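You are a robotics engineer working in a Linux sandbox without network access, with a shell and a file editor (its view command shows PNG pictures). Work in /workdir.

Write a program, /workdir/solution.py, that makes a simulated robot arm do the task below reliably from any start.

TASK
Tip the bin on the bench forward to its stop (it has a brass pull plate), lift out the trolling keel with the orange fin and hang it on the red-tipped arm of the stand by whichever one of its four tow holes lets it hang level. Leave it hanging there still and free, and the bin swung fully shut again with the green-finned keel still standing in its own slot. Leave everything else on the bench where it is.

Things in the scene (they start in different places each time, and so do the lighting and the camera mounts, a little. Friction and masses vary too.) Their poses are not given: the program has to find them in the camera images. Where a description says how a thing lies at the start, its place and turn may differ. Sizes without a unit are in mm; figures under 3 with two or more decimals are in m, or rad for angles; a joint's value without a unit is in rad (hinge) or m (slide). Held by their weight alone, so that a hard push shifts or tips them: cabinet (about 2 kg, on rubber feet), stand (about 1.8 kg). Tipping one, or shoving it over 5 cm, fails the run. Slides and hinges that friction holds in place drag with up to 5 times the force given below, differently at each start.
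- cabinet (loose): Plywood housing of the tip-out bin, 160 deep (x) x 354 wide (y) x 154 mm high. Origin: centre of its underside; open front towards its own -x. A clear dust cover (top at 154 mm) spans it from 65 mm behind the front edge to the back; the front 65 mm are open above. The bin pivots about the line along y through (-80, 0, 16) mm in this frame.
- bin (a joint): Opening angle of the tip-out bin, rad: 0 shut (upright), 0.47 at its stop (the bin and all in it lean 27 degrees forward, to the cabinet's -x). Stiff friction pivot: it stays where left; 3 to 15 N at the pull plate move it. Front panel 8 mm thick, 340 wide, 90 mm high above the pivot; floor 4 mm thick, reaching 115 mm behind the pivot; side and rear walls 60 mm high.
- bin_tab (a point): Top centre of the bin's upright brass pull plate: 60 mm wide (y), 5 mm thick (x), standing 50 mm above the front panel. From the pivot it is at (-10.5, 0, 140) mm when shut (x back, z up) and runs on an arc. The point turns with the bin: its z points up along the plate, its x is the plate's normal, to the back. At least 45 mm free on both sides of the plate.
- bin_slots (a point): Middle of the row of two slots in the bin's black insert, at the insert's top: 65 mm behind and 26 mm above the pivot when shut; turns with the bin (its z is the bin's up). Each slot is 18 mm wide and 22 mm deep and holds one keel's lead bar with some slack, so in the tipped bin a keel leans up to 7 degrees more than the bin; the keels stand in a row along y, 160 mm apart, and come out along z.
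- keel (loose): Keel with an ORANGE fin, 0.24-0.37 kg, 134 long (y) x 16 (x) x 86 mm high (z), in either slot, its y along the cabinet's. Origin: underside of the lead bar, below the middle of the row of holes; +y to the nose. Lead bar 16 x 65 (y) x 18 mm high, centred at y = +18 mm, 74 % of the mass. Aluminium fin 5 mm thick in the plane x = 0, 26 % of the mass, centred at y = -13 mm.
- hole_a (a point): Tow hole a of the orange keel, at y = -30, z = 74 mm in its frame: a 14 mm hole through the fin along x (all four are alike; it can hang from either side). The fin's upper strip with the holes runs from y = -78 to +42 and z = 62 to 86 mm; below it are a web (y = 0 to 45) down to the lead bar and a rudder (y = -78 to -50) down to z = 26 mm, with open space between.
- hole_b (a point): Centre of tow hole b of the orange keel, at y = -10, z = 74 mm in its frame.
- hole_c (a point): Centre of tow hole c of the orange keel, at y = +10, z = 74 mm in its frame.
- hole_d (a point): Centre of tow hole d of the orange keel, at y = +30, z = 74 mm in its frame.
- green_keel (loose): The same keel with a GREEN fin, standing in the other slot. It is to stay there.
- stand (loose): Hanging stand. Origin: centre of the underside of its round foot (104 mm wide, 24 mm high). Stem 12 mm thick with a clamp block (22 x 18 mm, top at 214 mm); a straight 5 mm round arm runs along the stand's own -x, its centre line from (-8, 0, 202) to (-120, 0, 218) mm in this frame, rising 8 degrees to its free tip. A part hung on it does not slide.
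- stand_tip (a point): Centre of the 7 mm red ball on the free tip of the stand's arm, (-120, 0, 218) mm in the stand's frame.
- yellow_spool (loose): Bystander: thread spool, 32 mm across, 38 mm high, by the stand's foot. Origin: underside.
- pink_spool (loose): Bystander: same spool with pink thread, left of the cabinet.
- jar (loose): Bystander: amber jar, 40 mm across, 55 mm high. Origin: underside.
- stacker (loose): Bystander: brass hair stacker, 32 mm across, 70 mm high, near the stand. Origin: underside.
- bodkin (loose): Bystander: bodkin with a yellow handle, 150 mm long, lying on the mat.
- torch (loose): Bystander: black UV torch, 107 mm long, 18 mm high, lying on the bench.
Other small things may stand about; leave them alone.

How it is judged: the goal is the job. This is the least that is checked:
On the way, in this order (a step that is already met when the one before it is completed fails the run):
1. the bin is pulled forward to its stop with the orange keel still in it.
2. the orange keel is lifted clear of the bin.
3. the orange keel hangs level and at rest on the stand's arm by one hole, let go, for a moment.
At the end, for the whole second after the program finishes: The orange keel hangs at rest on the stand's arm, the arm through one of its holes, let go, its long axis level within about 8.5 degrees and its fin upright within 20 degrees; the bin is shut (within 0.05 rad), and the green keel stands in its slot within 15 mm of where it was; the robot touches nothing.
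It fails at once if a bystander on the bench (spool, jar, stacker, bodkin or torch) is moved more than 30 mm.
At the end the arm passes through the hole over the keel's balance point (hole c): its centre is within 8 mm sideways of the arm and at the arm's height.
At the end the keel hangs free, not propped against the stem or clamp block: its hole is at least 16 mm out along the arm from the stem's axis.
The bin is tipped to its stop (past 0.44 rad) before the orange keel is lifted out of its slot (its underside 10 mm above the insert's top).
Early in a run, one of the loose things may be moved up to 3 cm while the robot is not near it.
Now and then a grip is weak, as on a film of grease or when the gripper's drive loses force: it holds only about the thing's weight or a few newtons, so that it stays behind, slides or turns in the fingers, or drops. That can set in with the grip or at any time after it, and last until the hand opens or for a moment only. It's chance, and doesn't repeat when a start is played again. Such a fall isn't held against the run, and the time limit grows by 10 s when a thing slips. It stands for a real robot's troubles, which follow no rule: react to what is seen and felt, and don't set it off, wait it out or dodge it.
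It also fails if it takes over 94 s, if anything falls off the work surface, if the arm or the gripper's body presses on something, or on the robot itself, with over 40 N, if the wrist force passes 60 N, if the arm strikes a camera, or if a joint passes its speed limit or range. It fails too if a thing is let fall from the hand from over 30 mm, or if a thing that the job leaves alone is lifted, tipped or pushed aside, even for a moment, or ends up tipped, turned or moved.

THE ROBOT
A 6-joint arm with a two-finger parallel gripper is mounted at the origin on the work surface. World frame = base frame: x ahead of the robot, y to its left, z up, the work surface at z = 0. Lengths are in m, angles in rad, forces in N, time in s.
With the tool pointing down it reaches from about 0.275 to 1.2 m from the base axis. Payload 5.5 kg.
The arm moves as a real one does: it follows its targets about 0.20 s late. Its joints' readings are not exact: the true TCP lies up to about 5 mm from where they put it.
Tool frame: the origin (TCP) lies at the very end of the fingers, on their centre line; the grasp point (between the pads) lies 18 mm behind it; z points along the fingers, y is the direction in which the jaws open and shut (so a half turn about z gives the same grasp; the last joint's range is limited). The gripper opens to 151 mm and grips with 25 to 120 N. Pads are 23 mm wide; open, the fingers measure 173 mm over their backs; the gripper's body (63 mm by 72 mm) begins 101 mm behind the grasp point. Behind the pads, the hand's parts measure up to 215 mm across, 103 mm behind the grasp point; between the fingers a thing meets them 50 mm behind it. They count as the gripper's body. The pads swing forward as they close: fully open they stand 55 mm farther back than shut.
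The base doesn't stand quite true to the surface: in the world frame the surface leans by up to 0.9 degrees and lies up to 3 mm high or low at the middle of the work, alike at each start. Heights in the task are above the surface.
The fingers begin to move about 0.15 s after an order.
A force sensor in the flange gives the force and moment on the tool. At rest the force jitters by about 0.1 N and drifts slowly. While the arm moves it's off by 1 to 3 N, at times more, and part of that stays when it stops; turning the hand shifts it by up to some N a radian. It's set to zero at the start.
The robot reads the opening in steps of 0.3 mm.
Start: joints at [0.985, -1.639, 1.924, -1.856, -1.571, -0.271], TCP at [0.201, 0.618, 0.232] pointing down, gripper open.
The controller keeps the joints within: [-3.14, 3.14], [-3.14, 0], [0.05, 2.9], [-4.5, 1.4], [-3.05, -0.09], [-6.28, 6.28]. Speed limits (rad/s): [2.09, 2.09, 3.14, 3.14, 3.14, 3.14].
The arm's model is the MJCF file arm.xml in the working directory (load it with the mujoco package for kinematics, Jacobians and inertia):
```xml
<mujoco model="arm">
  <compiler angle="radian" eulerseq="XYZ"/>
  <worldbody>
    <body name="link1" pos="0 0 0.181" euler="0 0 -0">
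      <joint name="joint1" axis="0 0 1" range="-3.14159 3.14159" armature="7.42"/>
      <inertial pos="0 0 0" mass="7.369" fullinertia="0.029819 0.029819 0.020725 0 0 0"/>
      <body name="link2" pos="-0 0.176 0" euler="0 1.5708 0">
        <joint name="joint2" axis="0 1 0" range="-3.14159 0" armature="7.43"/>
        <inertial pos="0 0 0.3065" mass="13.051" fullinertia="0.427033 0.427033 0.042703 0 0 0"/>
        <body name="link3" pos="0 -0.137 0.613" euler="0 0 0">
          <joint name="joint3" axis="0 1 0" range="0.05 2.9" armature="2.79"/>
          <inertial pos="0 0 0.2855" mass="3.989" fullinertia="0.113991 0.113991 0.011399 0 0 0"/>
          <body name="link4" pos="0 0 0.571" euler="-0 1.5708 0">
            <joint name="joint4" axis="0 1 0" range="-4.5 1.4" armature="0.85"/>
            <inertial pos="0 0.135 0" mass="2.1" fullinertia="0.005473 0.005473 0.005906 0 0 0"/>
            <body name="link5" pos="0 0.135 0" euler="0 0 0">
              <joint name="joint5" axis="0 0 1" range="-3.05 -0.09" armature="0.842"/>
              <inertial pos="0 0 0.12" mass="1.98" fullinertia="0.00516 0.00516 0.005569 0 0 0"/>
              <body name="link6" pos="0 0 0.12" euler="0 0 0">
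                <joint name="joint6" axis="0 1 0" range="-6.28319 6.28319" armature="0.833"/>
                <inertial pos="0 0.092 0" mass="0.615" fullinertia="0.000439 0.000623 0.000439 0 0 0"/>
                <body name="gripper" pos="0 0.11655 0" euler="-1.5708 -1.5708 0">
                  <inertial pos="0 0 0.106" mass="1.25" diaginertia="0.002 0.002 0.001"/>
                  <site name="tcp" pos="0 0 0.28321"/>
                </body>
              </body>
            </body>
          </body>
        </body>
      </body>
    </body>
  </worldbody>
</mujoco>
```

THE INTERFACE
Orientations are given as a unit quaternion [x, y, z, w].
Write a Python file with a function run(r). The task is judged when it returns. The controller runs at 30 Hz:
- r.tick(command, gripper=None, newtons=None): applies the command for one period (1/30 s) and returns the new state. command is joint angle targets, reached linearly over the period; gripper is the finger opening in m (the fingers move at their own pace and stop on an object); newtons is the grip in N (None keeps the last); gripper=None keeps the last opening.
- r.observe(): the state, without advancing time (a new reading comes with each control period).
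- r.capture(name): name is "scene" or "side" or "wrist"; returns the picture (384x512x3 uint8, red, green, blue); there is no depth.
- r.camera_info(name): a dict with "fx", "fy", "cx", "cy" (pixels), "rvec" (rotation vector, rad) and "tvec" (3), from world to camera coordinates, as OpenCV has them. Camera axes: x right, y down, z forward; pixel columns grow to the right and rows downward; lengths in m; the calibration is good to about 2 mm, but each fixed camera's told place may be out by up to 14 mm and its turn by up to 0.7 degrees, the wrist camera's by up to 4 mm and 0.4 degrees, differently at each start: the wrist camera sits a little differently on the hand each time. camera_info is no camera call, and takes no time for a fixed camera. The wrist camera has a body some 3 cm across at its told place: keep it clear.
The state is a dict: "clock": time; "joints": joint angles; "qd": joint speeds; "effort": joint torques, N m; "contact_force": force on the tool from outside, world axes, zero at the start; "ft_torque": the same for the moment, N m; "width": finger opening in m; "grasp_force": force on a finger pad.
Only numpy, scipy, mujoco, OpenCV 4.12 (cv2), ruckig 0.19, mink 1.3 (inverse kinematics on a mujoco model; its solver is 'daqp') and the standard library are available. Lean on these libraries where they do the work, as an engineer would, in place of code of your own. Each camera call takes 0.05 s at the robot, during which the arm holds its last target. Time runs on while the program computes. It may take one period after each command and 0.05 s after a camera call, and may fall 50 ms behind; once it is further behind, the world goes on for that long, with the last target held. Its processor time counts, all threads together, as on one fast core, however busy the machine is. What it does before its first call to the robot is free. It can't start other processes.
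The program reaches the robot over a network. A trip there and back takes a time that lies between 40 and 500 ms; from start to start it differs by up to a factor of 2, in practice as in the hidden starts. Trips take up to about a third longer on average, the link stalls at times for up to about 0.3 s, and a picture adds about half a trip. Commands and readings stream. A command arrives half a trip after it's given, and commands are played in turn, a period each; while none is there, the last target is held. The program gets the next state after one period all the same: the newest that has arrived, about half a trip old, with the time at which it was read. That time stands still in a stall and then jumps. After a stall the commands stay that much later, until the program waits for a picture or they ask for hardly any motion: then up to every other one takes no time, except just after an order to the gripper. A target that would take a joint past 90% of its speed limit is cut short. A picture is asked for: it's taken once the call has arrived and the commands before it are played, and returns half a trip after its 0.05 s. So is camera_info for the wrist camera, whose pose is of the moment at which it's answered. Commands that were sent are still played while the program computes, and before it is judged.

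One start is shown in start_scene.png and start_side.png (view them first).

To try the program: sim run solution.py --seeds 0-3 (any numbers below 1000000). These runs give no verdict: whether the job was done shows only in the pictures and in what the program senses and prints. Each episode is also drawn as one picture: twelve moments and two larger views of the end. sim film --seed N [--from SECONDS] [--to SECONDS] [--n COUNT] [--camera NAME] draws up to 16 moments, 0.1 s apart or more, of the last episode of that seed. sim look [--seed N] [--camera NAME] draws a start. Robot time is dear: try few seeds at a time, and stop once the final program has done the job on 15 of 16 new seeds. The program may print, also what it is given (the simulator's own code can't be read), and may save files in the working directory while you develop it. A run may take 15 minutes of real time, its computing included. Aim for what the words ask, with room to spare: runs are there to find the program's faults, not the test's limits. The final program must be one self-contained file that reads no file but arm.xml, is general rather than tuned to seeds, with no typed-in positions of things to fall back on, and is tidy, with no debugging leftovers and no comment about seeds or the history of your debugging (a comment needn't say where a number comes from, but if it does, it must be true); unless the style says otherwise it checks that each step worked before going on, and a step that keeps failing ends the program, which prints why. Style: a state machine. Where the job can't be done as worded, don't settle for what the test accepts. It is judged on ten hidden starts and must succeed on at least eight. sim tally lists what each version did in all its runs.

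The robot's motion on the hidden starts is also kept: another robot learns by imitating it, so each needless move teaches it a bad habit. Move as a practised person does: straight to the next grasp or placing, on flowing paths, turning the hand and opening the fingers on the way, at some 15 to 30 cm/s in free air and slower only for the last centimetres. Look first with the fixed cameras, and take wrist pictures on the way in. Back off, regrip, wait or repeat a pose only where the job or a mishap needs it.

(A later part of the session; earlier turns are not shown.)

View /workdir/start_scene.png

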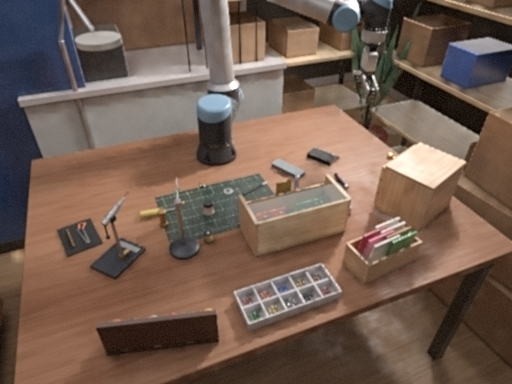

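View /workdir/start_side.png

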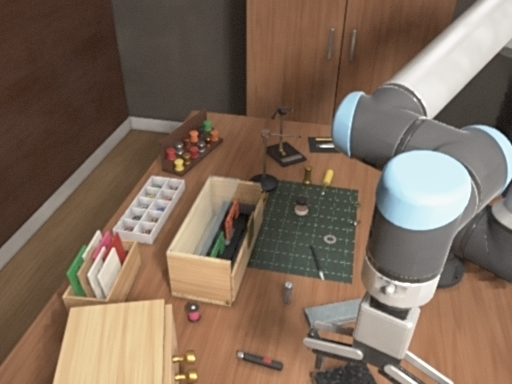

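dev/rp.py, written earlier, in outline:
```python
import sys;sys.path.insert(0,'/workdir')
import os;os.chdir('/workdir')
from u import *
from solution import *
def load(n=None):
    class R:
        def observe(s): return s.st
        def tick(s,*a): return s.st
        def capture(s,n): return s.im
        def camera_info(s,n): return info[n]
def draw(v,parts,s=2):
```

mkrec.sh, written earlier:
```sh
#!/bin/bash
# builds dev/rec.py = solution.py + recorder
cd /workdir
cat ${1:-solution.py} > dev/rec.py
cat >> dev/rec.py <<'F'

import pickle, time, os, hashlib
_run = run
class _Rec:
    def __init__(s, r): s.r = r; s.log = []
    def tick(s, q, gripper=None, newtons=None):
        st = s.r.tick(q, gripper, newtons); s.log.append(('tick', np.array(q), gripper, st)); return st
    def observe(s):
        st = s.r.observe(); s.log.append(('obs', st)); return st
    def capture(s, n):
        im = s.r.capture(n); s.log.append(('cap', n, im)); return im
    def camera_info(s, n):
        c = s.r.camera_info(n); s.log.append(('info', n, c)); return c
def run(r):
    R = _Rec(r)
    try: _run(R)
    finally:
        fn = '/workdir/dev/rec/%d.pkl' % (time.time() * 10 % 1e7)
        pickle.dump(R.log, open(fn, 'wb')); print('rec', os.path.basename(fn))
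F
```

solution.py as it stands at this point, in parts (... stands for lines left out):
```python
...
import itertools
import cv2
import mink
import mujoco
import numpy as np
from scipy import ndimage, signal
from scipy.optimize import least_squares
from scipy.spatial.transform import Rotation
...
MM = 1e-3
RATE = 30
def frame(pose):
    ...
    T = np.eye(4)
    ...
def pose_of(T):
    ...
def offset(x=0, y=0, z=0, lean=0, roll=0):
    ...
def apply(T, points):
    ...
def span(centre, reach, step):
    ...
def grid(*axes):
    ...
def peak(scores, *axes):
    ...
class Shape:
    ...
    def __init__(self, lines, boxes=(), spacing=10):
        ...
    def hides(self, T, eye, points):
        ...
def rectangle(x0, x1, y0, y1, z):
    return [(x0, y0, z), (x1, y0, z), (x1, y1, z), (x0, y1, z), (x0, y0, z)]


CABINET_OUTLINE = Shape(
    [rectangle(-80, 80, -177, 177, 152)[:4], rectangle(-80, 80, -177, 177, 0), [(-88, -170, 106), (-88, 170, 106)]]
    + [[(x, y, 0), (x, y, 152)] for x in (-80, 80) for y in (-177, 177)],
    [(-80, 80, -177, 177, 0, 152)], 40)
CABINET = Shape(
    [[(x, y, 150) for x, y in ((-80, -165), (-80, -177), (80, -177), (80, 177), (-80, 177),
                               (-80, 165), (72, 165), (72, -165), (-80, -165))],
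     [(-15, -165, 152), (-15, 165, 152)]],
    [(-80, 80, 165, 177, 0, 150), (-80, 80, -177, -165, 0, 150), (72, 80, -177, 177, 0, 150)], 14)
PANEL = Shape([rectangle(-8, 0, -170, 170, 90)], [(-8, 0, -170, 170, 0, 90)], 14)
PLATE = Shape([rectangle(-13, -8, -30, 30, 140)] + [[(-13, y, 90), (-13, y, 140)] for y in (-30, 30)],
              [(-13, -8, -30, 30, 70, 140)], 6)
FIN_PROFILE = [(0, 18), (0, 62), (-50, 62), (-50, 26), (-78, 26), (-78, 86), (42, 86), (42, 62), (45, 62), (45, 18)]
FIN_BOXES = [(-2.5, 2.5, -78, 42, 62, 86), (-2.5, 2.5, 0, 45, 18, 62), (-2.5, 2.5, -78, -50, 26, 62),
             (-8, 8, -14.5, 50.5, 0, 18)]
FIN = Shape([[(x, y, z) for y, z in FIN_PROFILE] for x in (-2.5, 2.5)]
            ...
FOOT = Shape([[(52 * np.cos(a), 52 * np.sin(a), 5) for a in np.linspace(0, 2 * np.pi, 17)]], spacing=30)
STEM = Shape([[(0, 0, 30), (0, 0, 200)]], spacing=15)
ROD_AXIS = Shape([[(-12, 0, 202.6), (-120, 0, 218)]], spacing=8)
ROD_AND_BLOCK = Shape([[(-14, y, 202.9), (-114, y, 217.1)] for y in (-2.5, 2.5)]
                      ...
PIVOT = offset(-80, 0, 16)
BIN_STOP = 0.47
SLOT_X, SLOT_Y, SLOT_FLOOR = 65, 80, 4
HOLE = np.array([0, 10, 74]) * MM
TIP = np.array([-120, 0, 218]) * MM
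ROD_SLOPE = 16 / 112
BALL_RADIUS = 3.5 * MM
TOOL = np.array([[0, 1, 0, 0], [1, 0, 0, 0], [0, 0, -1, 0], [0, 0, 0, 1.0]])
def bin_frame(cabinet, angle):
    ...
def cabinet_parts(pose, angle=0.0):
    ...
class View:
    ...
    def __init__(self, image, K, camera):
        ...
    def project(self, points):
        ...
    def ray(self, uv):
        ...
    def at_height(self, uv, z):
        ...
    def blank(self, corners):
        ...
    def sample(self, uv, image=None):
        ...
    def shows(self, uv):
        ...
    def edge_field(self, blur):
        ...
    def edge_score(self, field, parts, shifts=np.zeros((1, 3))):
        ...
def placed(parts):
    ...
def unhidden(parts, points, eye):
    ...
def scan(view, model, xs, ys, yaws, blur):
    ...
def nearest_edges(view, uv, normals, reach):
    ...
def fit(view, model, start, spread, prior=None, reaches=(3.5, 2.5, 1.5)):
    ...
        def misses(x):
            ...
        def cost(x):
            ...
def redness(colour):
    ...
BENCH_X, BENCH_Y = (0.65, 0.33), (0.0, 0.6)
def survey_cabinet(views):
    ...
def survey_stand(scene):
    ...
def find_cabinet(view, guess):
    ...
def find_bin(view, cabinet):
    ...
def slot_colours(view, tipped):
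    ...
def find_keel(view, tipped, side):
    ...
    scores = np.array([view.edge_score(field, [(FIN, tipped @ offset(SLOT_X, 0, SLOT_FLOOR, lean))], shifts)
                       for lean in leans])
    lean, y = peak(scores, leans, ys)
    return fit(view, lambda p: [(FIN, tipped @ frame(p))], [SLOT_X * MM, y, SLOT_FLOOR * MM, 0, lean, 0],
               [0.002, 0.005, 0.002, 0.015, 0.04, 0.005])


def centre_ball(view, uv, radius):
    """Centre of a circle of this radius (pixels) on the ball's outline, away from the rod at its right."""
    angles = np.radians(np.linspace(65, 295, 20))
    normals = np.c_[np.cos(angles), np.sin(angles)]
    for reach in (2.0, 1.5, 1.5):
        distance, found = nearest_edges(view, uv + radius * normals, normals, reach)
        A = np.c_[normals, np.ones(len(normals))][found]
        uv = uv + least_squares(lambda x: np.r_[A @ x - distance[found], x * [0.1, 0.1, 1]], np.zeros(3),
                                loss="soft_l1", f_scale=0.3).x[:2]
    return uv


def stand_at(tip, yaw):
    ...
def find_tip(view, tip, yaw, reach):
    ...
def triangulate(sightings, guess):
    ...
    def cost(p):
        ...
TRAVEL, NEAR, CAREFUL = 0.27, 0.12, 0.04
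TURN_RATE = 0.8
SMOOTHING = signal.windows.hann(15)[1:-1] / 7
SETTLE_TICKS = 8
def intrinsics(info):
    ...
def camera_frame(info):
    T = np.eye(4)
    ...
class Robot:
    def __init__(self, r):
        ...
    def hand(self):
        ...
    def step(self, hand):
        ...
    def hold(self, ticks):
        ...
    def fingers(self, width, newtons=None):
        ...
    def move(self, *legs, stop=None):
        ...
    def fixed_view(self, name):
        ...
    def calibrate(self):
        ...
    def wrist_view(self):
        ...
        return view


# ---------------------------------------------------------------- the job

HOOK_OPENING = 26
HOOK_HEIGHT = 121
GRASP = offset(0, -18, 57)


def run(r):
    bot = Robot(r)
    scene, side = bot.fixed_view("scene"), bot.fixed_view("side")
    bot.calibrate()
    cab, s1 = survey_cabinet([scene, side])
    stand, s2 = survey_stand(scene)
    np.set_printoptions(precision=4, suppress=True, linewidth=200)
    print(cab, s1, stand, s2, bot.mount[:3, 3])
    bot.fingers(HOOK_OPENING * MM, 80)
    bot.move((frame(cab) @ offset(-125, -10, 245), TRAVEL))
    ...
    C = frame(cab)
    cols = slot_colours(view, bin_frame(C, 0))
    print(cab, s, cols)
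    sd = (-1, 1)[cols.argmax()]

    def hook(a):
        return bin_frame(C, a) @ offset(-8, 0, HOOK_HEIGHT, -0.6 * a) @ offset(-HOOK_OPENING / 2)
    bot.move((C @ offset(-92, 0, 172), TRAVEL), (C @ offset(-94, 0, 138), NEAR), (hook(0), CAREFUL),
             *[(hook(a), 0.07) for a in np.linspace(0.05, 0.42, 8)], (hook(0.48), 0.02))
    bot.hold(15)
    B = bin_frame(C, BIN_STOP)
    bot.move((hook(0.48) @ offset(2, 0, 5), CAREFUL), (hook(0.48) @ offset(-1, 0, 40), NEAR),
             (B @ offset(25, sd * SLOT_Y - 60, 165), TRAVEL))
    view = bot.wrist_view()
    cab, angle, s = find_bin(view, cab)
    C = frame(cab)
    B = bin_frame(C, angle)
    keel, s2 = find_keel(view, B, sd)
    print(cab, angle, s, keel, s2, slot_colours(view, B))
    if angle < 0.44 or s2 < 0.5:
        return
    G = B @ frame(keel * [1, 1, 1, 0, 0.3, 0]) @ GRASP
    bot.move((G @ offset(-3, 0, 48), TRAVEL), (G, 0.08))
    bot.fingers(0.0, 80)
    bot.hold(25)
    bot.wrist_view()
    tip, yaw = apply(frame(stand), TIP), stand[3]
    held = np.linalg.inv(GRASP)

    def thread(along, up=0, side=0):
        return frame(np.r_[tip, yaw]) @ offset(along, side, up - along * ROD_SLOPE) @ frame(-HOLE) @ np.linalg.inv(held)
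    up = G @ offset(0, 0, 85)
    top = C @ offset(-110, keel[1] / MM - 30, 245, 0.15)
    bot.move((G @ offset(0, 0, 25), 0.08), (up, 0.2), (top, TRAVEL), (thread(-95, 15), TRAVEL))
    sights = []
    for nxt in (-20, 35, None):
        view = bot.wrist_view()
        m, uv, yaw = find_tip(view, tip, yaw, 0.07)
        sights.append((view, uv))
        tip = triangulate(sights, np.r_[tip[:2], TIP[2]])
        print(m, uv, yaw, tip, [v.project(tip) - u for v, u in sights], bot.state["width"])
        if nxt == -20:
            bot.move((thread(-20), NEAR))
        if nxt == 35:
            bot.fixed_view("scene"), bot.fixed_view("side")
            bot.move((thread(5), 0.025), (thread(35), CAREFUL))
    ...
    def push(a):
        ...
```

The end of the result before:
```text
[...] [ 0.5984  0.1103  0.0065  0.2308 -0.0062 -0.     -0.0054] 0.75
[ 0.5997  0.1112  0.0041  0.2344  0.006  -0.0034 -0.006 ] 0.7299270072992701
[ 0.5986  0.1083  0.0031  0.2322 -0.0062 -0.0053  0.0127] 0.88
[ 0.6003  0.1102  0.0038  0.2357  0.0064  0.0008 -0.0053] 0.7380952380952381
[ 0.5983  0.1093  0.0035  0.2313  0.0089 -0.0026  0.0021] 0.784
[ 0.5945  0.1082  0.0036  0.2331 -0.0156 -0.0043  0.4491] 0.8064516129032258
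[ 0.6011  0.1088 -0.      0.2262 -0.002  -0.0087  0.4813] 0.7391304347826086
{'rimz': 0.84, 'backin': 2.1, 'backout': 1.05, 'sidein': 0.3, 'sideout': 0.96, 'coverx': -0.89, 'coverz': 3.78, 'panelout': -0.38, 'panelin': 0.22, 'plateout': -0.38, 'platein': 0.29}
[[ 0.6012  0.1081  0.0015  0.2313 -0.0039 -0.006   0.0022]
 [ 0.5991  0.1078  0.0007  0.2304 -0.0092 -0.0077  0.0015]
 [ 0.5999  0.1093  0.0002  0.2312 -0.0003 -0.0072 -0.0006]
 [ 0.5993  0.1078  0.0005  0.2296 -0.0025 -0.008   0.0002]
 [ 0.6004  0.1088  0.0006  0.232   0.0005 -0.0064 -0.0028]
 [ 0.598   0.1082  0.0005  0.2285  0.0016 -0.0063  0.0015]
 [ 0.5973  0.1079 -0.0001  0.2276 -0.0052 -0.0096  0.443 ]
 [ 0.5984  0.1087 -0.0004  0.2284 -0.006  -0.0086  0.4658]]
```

```bash
cd /workdir; python - <<'E'
s=open('solution.py').read()
s=s.replace('''[[(x, y, 150) for x, y in ((-80, -165), (-80, -177), (80, -177), (80, 177), (-80, 177),
                               (-80, 165), (72, 165), (72, -165), (-80, -165))],
     [(-15, -165, 152), (-15, 165, 152)]],
    [(-80, 80, 165, 177, 0, 150), (-80, 80, -177, -165, 0, 150), (72, 80, -177, 177, 0, 150)], 14)''',
'''[[(x, y, 151) for x, y in ((-80, -165), (-80, -177), (80.5, -177), (80.5, 177), (-80, 177),
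                               (-80, 165), (74, 165), (74, -165), (-80, -165))],
     [(-15, -165, 154), (-15, 165, 154)]],
    [(-80, 80, 165, 177, 0, 151), (-80, 80, -177, -165, 0, 151), (74, 80, -177, 177, 0, 151)], 14)''')
s=s.replace("def centre_ball(",'''def crest(values, near, reach):
    """Sub-sample place and height of the largest value within reach of an index."""
    low = max(1, round(near - reach))
    i = low + values[low:min(len(values) - 1, round(near + reach) + 1)].argmax()
    a, b, c = values[i - 1:i + 2]
    return i + np.clip(0.5 * (a - c) / min(a - 2 * b + c, -1e-9), -0.5, 0.5), b


def measure_held(view, hand, guess):
    """The keel's (y, z, roll) in the hand."""
    def pixels(p, points):
        return view.project(apply(hand @ frame([0, p[0], p[1], 0, 0, p[2]]), np.array(points) * MM))

    def slope(values):
        return ndimage.gaussian_filter1d(values, 0.9, axis=0, order=1)

    def strip(xs):
        rows = np.arange(len(view.image))
        lines = [pixels(guess, [(x, 42, 86), (x, -78, 86)]) for x in xs]
        return view.sample(np.array([np.c_[np.polyval(np.polyfit(v, u, 1), rows), rows]
                                     for u, v in np.transpose(lines, (0, 2, 1))])).mean(0)

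    middle, flanks = strip([-1, 0, 1]), strip([-4.5, -3.8, 3.8, 4.5])
    rising = slope(redness(middle))
    marks = [(0, 45, 62), (0, -78, 86), (0, 56, 9), (0, -14.5, 18), (0, 42, 86)]
    expected = pixels(guess, marks)[:, 1]
    (nose, nose_step), (tail, tail_step) = crest(rising, expected[0], 14), crest(-rising, expected[1], 14)
    print("   ", nose, nose_step, tail, tail_step, expected)
    p = least_squares(lambda p: pixels([*p, guess[2]], marks[:2])[:, 1] - [nose, tail], guess[:2], x_scale=MM).x
    expected = pixels([*p, guess[2]], marks)[:, 1]
    a, b, c = (crest(np.linalg.norm(slope(colours), axis=1), row, 3.5)
               for colours, row in zip((middle, flanks, middle), expected[2:]))
    print("   ", p, np.array([a, b, c]).T - [expected[2:], np.zeros(3)])
    return np.r_[p, guess[2]]


def centre_ball(''')
s=s.replace("GRASP = offset(0, -18, 57)","GRASP = offset(0, -22, 58)")
s=s.replace("(hook(0.48), 0.02))","(hook(0.53), 0.015))").replace("(hook(0.48) @","(hook(0.53) @")
s=s.replace("offset(25, sd","offset(15, sd").replace("keel * [1, 1, 1, 0, 0.3, 0]","keel * [1, 1, 1, 0, 0.5, 0]")
s=s.replace("thread(-95, 15)","thread(-95, 12, -25)")
s=s.replace("        sights.append((view, uv))\n","""        sights.append((view, uv))
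        h = measure_held(view, bot.hand(), np.array([0.022, -0.058, 0]))
        held = frame([0, h[0], h[1], 0, 0, h[2]])
        if nxt is None:
            print(view.project(tip) - uv)
            break
""")
s=s.replace("            bot.fixed_view(\"scene\"), bot.fixed_view(\"side\")\n","").replace("(thread(5), 0.025)","(thread(-12), 0.02), (thread(5), 0.02)").replace("thread(35","thread(30")
s=s.replace("    bot.hold(25)\n    bot.wrist_view()\n","    bot.hold(18)\n")
open('solution.py','w').write(s)
E
cat > dev/a.py <<'E'
from rp import *
log,W,F,b=load(-1)
for v in W[2:6]: print(measure_held(v,v.hand,np.array([.018,-.057,0])))
print(find_cabinet(W[0],[.59,.12,0,.225]))
E
python dev/a.py; dev/mkrec.sh; sim run dev/rec.py --seeds 2
```

```text
    109.08486171066761 0.01704291 287.05055671185255 0.016657675 [114.5698 292.714   95.6352 181.1314 122.8765]
    [ 0.0215 -0.0588] [[ 3.8566 -4.1815 -4.237 ]
 [ 7.0773  2.9903 19.0292]]
[ 0.0215 -0.0588  0.    ]
    111.97975553572178 0.010496791 286.8670639693737 0.012710109 [114.5698 292.714   95.6352 181.1314 122.8765]
    [ 0.0193 -0.0621] [[-1.8985 -0.5673  0.4485]
 [36.0951 13.9473 17.2191]]
[ 0.0193 -0.0621  0.    ]
    111.56733983755112 0.010710248 288.82873371243477 0.02851677 [114.5698 292.714   95.6352 181.1314 122.8765]
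    [ 0.0198 -0.059 ] [[-1.3143 -1.1161  0.8643]
 [33.999  10.1708 12.8872]]
[ 0.0198 -0.059   0.    ]
    112.10337846726179 0.01189935 287.7284043133259 0.011074035 [114.5698 292.714   95.6352 181.1314 122.8765]
    [ 0.0193 -0.0611] [[-1.4005 -3.8643 -3.0505]
 [ 9.7212 22.3544 15.8304]]
[ 0.0193 -0.0611  0.    ]
(array([ 0.5992,  0.1209,  0.0002,  0.2319,  0.0127, -0.0075]), np.float64(0.8320610687022901))
seed 2: ran (28.91 s, 0.17 s of it while the program computed)
  peaks (forces smoothed over 0.04 s; joint_speed as a share of its limit): {'wrist_N': 21.3, 'joint_speed': 0.69}
  printed:
    [ 0.575  0.045  0.    -0.15   0.     0.   ] 1.0990477 [ 0.563 -0.345  0.    -0.2    0.     0.   ] 1.423151 [0.0001 0.0804 0.2239]
    [ 0.5629  0.0314  0.0003 -0.1583  0.0055 -0.0057] 0.9826086956521739 [ 0.2261 -0.175 ]
    [ 0.5568  0.0321 -0.     -0.1633 -0.007  -0.0091] 0.4814045238378655 0.8709677419354839 [ 0.0628 -0.0699  0.0069  0.0038 -0.0385 -0.0004] 0.8378378378378378 [0.3266 0.    ]
        107.64388784766197 0.017501513 284.8053617924452 0.020249711 [108.3898 287.1054  90.5591 176.3639 115.9966]
        [ 0.0224 -0.0603] [[-3.1706 -1.7371 -3.5504]
     [34.73   15.2308 30.4075]]
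    0.5621373 [391.4749 209.3842] 0.15999999999999998 [ 0.443  -0.3895  0.218 ] [array([-0., -0.])] 0.002184
        107.60302805900574 0.016449919 281.5275748074055 0.018967932 [108.3898 287.1054  90.5591 176.3639 115.9966]
        [ 0.0221 -0.0647] [[-3.3821 -1.4654 -3.4969]
     [27.8928 13.8538 27.5168]]
    0.77789396 [287.3008 160.3565] 0.19599999999999998 [ 0.4436 -0.3889  0.218 ] [array([ 0.6558, -0.8609]), array([-0.8066,  0.5107])] 0.002184
        107.59766462445259 0.017507164 281.77433478832245 0.01817639 [108.3898 287.1054  90.5591 176.3639 115.9966]
        [ 0.0221 -0.0643] [[-3.8081 -1.2525 -3.5421]
     [62.0187 16.8094 29.0123]]
    [-0.7639  1.0228]
    (array([ 0.5572,  0.0318,  0.0014, -0.1622,  0.0053, -0.0062]), np.float64(-0.004233335843567253), np.float64(0.9491525423728814))
    rec 2187095.pkl
seed 2 drawn, picture: /workdir/pics/film_4_2.png
1 run
```

View /workdir/pics/film_4_2.png

```bash
cd /workdir; cat > dev/a.py <<'E'
from rp import *
log,W,F,b=load(-1)
mont([draw(v,None,1.6)[:500,130:730] for v in W],3,'dev/m1.png')
mont([draw(v,None,6)[80*6:305*6,220*6:300*6] for v in W[2:6]],4,'dev/m2.png')
trace(log,b,4.9,8.4);print();trace(log,b,10.3,12.8,4);print();trace(log,b,16.3,20.6,4)
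E
python dev/a.py
```

View /workdir/dev/m2.png

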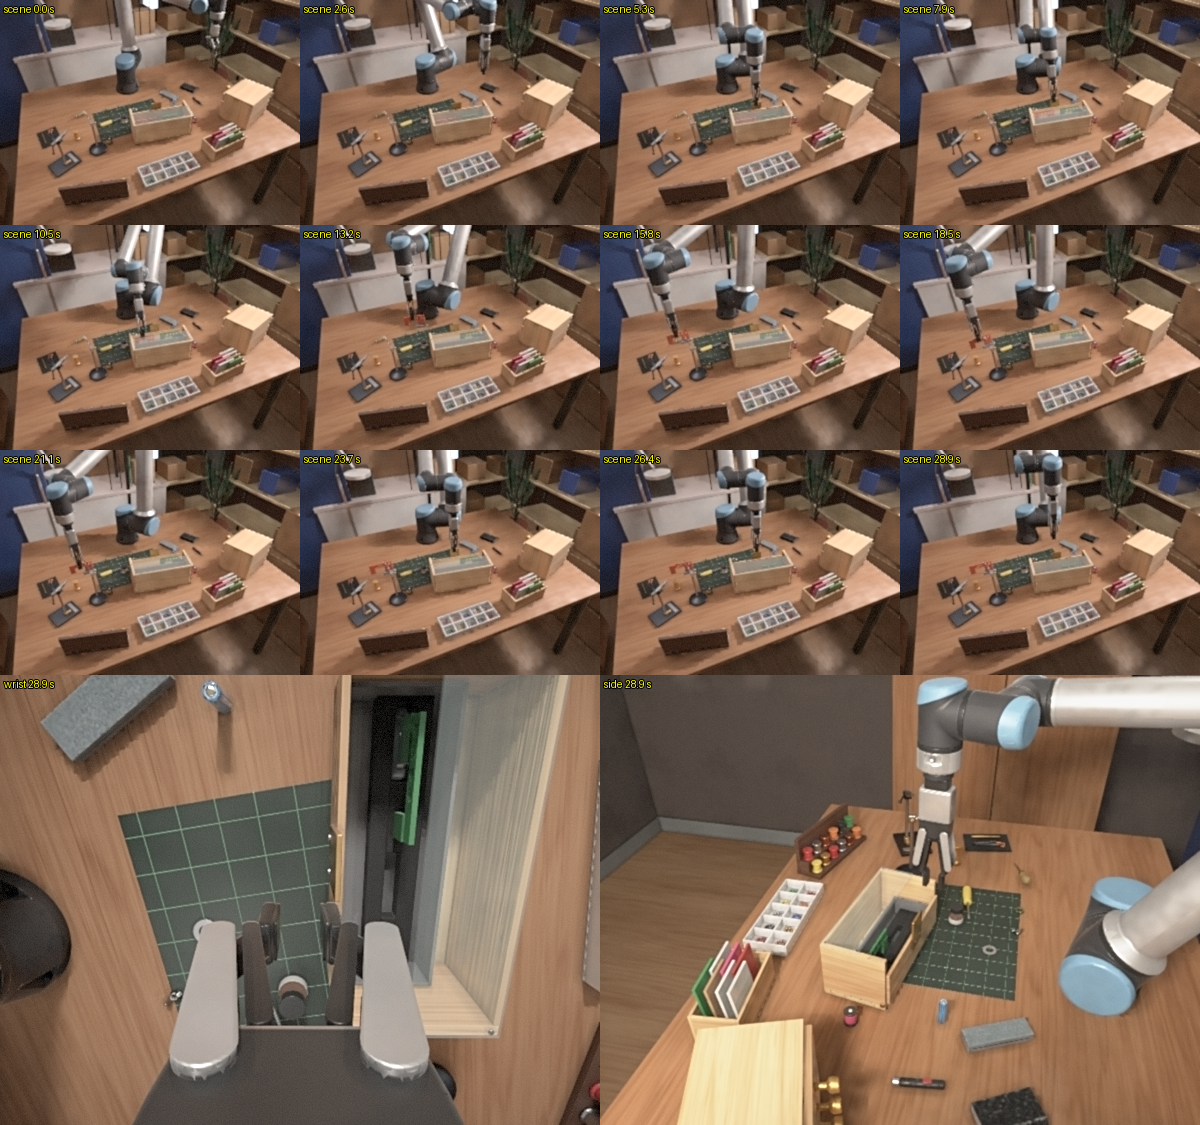

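```text
4.92 [463.7  48.  137.1] [469.1  47.5 161.7] [ 0.3 -0.7 -1.2] [-0.01 -0.04  0.01] 25.9 0.0
5.02 [458.3  48.9 136.1] [468.7  47.3 150.1] [-0.1  0.3 -1.5] [-0.01 -0.04  0.  ] 25.9 0.0
5.12 [451.9  49.9 134.9] [466.8  47.6 142.8] [ 0.6 -0.8 -1. ] [-0.01 -0.07  0.  ] 25.9 0.0
5.21 [445.2  51.  133.3] [463.5  48.1 139. ] [ 0.6 -0.6 -0.9] [-0.01 -0.06 -0.01] 25.9 0.0
5.32 [438.6  52.  131.3] [459.5  48.6 137.7] [13.3 -0.6  2.3] [-0.4  -4.66  0.05] 25.9 6.0
5.41 [432.1  53.  128.9] [454.7  49.3 136.9] [11.4  1.3  9.5] [-0.01 -4.64  0.1 ] 25.9 6.0
5.52 [425.8  54.  126.2] [448.1  50.4 135.6] [10.9  0.4 13.2] [ 0.13 -4.95  0.12] 25.9 6.3
5.62 [419.9  54.9 123.3] [441.8  51.3 133.9] [11.1  0.4 14.2] [ 0.04 -4.66  0.12] 25.9 6.3
5.72 [415.7  55.6 121. ] [435.2  52.3 131.6] [11.  -0.5 15. ] [-0.14 -4.41  0.1 ] 25.9 6.2
5.82 [413.4  56.  119.6] [428.9  53.3 129. ] [ 9.4 -0.3 14.1] [-0.25 -4.06  0.1 ] 25.9 6.2
5.91 [412.   56.2 118.7] [423.7  54.1 126.5] [ 8.2 -1.4 15.2] [-0.34 -3.68  0.07] 25.9 6.1
6.02 [410.8  56.4 117.9] [419.1  54.8 124.1] [ 6.9 -0.3 14.9] [-0.36 -3.45  0.05] 25.9 6.0
6.11 [409.5  56.6 117. ] [416.6  55.2 122.7] [ 6.5 -0.2 16. ] [-0.34 -3.29  0.06] 25.9 6.0
6.22 [408.3  56.7 116.2] [414.6  55.5 121.4] [ 6.8 -0.5 15.9] [-0.27 -3.26  0.06] 25.9 6.0
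6.32 [407.1  56.9 115.4] [413.2  55.7 120.4] [ 6.3 -0.6 14.9] [-0.27 -3.07  0.07] 25.9 5.8
6.42 [405.8  57.1 114.6] [411.8  56.  119.5] [ 5.7 -0.2 16.3] [-0.2  -2.91  0.07] 25.9 5.7
6.52 [404.7  57.3 113.8] [410.5  56.1 118.7] [ 5.  -0.4 16.5] [-0.2  -2.86  0.07] 25.9 5.7
6.62 [403.9  57.4 113.3] [409.3  56.3 117.9] [ 5.  -0.7 15.7] [-0.22 -2.82  0.06] 25.9 5.7
6.72 [403.6  57.5 113.1] [408.1  56.5 117. ] [ 5.7  0.4 15.8] [-0.19 -2.69  0.07] 25.9 5.7
6.81 [403.6  57.5 113.1] [407.1  56.7 116.5] [ 6.1 -0.1 17.4] [-0.18 -2.9   0.08] 25.9 6.0
6.92 [403.6  57.5 113.1] [406.3  56.8 115.9] [ 5.   0.2 17.7] [-0.16 -2.76  0.07] 25.9 5.9
7.02 [403.6  57.5 113.1] [405.9  56.9 115.7] [ 5.1  0.1 17.4] [-0.15 -2.81  0.09] 25.9 6.0
7.12 [403.6  57.5 113.1] [405.8  56.9 115.6] [ 5.1  0.1 17.2] [-0.16 -2.83  0.08] 25.9 6.0
7.22 [403.6  57.5 113.1] [405.8  56.9 115.5] [ 5.1  0.4 17.1] [-0.15 -2.82  0.09] 25.9 6.0
7.32 [403.6  57.5 113.1] [405.7  56.9 115.6] [ 4.4  0.2 17. ] [-0.15 -2.84  0.08] 25.9 6.0
7.41 [403.6  57.5 113.2] [405.7  56.9 115.5] [ 4.6  0.6 17.5] [-0.14 -2.83  0.09] 25.9 6.0
7.52 [403.8  57.5 114.5] [405.7  56.9 115.6] [ 4.9  0.2 17.1] [-0.13 -2.84  0.08] 25.9 6.0
7.62 [403.5  57.5 118.6] [405.7  56.9 115.6] [ 5.3 -0.  16.5] [-0.16 -2.9   0.08] 25.9 6.0
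7.72 [401.7  57.9 126.6] [405.7  56.9 115.9] [ 8.3 -0.5 10.5] [-0.35 -3.49  0.06] 25.9 6.0
7.82 [398.7  57.9 137.2] [405.1  57.1 117. ] [10.3 -1.4  3. ] [-0.57 -3.67  0.01] 25.9 5.5
7.91 [396.2  52.9 147. ] [403.6  57.4 119.9] [ 5.5 -1.4 -2.1] [-0.27 -1.46  0.  ] 25.9 2.3
8.02 [395.5  37.3 153.7] [401.3  57.8 127.3] [0.1 0.3 0.4] [0.15 0.67 0.01] 25.9 0.0
8.11 [396.2  13.  157.8] [399.2  56.6 135.7] [1.5 1.2 2. ] [0.26 0.63 0.02] 25.9 0.0
8.22 [397.4 -13.7 161.3] [397.3  49.3 145.4] [-0.3  1.3  0.8] [0.37 0.66 0.07] 25.9 0.0
8.32 [398.6 -40.4 164.7] [396.6  34.3 152.1] [0.2 1.9 1. ] [0.32 0.74 0.05] 25.9 0.0

10.31 [489.3 -48.9 105.7] [479.  -47.5 123.5] [ 0.2 -0.1  0.4] [ 0.24  1.37 -0.  ] 25.9 0.0
10.44 [490.1 -49.  104.3] [484.2 -48.1 114.7] [-0.2  0.1  0.6] [ 0.23  1.38 -0.01] 25.9 0.0
10.57 [490.1 -49.  104.3] [487.6 -48.6 108.5] [-0.2  0.2 -0. ] [ 0.23  1.38 -0.  ] 25.9 0.0
10.71 [490.1 -49.  104.3] [489.4 -48.9 105.3] [0.4 0.8 0.6] [ 0.22  1.37 -0.  ] 25.9 0.0
10.83 [490.1 -49.  104.3] [489.8 -49.  104.5] [-0.4  0.   0.8] [ 0.24  1.38 -0.01] 13.1 0.0
10.97 [490.1 -49.  104.3] [490.9 -49.2 105.4] [7. 0. 3.] [ 0.15 -1.84  0.07] 2.2 57.7
11.11 [490.1 -49.  104.3] [490.9 -49.3 105.3] [6.2 0.4 3.6] [ 0.25 -1.72  0.12] 2.2 57.8
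11.24 [489.7 -48.9 105. ] [490.9 -49.3 105.4] [6.  0.2 3.7] [ 0.25 -1.71  0.11] 2.2 57.8
11.38 [487.4 -48.5 109.8] [490.9 -49.3 105.4] [6.8 0.1 2.5] [ 0.25 -1.87  0.13] 2.2 57.6
11.51 [483.  -47.7 119. ] [490.2 -49.  105.8] [ 7.6 -0.4 -3.1] [ 0.01 -1.1  -0.03] 2.2 57.3
11.64 [476.1 -46.5 133.2] [488.1 -48.7 109.4] [ 7.6 -0.8 -3.7] [-0.3  -1.13 -0.17] 2.2 57.4
11.78 [465.9 -44.6 154.5] [484.2 -48.  117.1] [ 6.6 -0.7 -2.8] [-0.21 -0.6  -0.15] 2.2 57.4
11.91 [455.5 -43.2 178.1] [477.8 -46.9 129.6] [-0.5  0.2 -4.4] [ 0.12  2.6  -0.04] 2.2 56.9
12.04 [447.4 -43.7 201. ] [468.8 -45.4 148. ] [-0.6  0.6 -3.4] [0.26 2.05 0.03] 2.2 57.0
12.18 [440.7 -45.4 223.4] [459.1 -44.2 169.9] [-0.6  1.  -4.3] [0.26 2.08 0.  ] 2.2 57.1
12.31 [433.3 -54.8 240. ] [450.5 -44.  192.5] [-0.3  0.3 -2.8] [0.21 1.78 0.01] 2.2 57.0
12.43 [423.9 -80.7 244.3] [443.5 -45.3 213.6] [-0.   1.3 -2. ] [0.26 1.3  0.03] 2.2 57.0
12.57 [ 413.7 -114.8  242.4] [435.8 -54.  232.6] [ 2.   1.9 -2.5] [0.38 0.74 0.09] 2.2 57.1
12.71 [ 403.4 -149.2  240.3] [427.3 -75.1 240.6] [ 1.1  0.6 -0.6] [0.24 0.57 0.04] 2.2 57.1

16.31 [ 428.8 -424.6  207.3] [ 428.3 -424.4  206.8] [-0.1  1.  -2.7] [-0.16 -0.    0.01] 2.2 57.3
16.43 [ 430.4 -424.3  207.8] [ 428.3 -424.4  206.8] [ 0.   0.8 -2.9] [-0.16 -0.01  0.02] 2.2 57.3
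16.57 [ 432.8 -423.8  208.6] [ 428.7 -424.4  207. ] [ 0.   0.7 -2.9] [-0.15  0.01  0.03] 2.2 57.3
16.71 [ 435.2 -423.3  209.4] [ 430.1 -424.1  207.4] [-0.4  0.6 -3.4] [-0.14  0.03  0.01] 2.2 57.3
16.79 [ 437.7 -422.8  210.1] [ 431.3 -423.8  207.8] [-0.2  0.3 -3.5] [-0.14 -0.    0.  ] 2.2 57.3
16.97 [ 440.3 -422.3  210.1] [ 434.3 -423.3  208.8] [ 0.6  0.4 -3.4] [-0.14 -0.03  0.  ] 2.2 57.3
17.11 [ 442.9 -421.8  209.7] [ 435.9 -422.9  209.3] [-0.1  1.  -3.6] [-0.17  0.02  0.01] 2.2 57.3
17.24 [ 445.5 -421.3  209.3] [ 437.6 -422.6  209.7] [-0.2  1.  -3.3] [-0.15  0.02  0.01] 2.2 57.3
17.38 [ 448.1 -420.8  209. ] [ 439.9 -422.2  209.7] [-0.2  1.5 -3. ] [-0.15 -0.    0.  ] 2.2 57.3
17.50 [ 450.7 -420.2  208.6] [ 442.3 -421.7  209.4] [ 0.4  0.4 -3.8] [-0.13 -0.01 -0.  ] 2.2 57.3
17.63 [ 453.4 -419.7  208.2] [ 444.8 -421.2  209.1] [-0.   0.2 -3. ] [-0.15 -0.    0.01] 2.2 57.3
17.77 [ 457.2 -418.9  207.6] [ 447.6 -420.6  208.7] [-0.2  0.4 -3.5] [-0.14 -0.01 -0.  ] 2.2 57.3
17.91 [ 462.1 -418.   206.9] [ 450.2 -420.1  208.3] [-0.4  0.5 -2.7] [-0.14 -0.    0.02] 2.2 57.3
18.03 [ 467.3 -416.9  206.2] [ 452.9 -419.6  207.9] [-0.3  0.  -2.5] [-0.14  0.01  0.01] 2.2 57.3
18.18 [ 472.5 -415.9  205.4] [ 456.8 -418.8  207.4] [ 0.7  0.2 -3. ] [-0.17 -0.    0.02] 2.2 57.3
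18.30 [ 477.  -415.   204.7] [ 461.1 -418.   206.7] [-0.   1.1 -2.6] [-0.15  0.    0.02] 2.2 57.3
18.43 [ 479.  -414.6  204.4] [ 466.2 -417.   206. ] [ 0.2  1.1 -2.6] [-0.15 -0.    0.01] 2.2 57.3
18.57 [ 479.3 -414.6  204.4] [ 471.5 -415.9  205.2] [ 0.2  1.5 -4.1] [-0.14 -0.03  0.01] 2.2 57.3
18.71 [ 479.3 -414.6  204.4] [ 475.8 -415.   204.6] [ 0.4  1.  -3. ] [-0.13 -0.07  0.01] 2.2 57.3
18.83 [ 479.3 -414.6  204.4] [ 478.  -414.6  204.2] [ 0.6  0.9 -3.1] [-0.14 -0.07  0.01] 2.2 57.3
cap wrist
19.32 [ 479.2 -414.6  204. ] [ 479.1 -414.3  204.1] [-0.5  1.2 -3.1] [-0.15 -0.03  0.01] 2.2 57.3
19.46 [ 479.1 -414.8  202.2] [ 479.1 -414.4  204.1] [ 0.2  1.  -3.2] [-0.14 -0.01  0.  ] 2.2 57.3
19.60 [ 479.  -415.   200.7] [ 479.1 -414.5  203.6] [-0.3  0.9 -3.1] [-0.14 -0.01  0.02] 2.2 57.3
19.73 [ 478.9 -415.   200.6] [ 479.  -414.6  202.2] [-0.1  0.5 -2.9] [-0.15 -0.02  0.01] 2.2 57.3
19.87 [ 478.9 -415.   200.6] [ 479.  -414.8  201.2] [-0.   2.2  2.3] [0.46 0.01 0.01] 2.2 57.7
19.99 [ 478.9 -415.   200.6] [ 479.1 -415.   200.9] [-0.6  0.9 -0.2] [0.02 0.21 0.02] 6.0 0.0
20.13 [ 478.9 -415.   200.6] [ 478.9 -415.   200.6] [ 0.1  1.  -0.1] [-0.01  0.02  0.02] 25.7 0.0
20.27 [ 478.9 -415.   200.6] [ 478.9 -415.   200.5] [ 0.   0.8 -0.4] [-0.03  0.02 -0.01] 25.9 0.0
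20.39 [ 478.9 -415.   200.6] [ 478.9 -415.   200.6] [-0.   0.9 -0.2] [-0.03  0.01  0.01] 25.9 0.0
cap wrist
```

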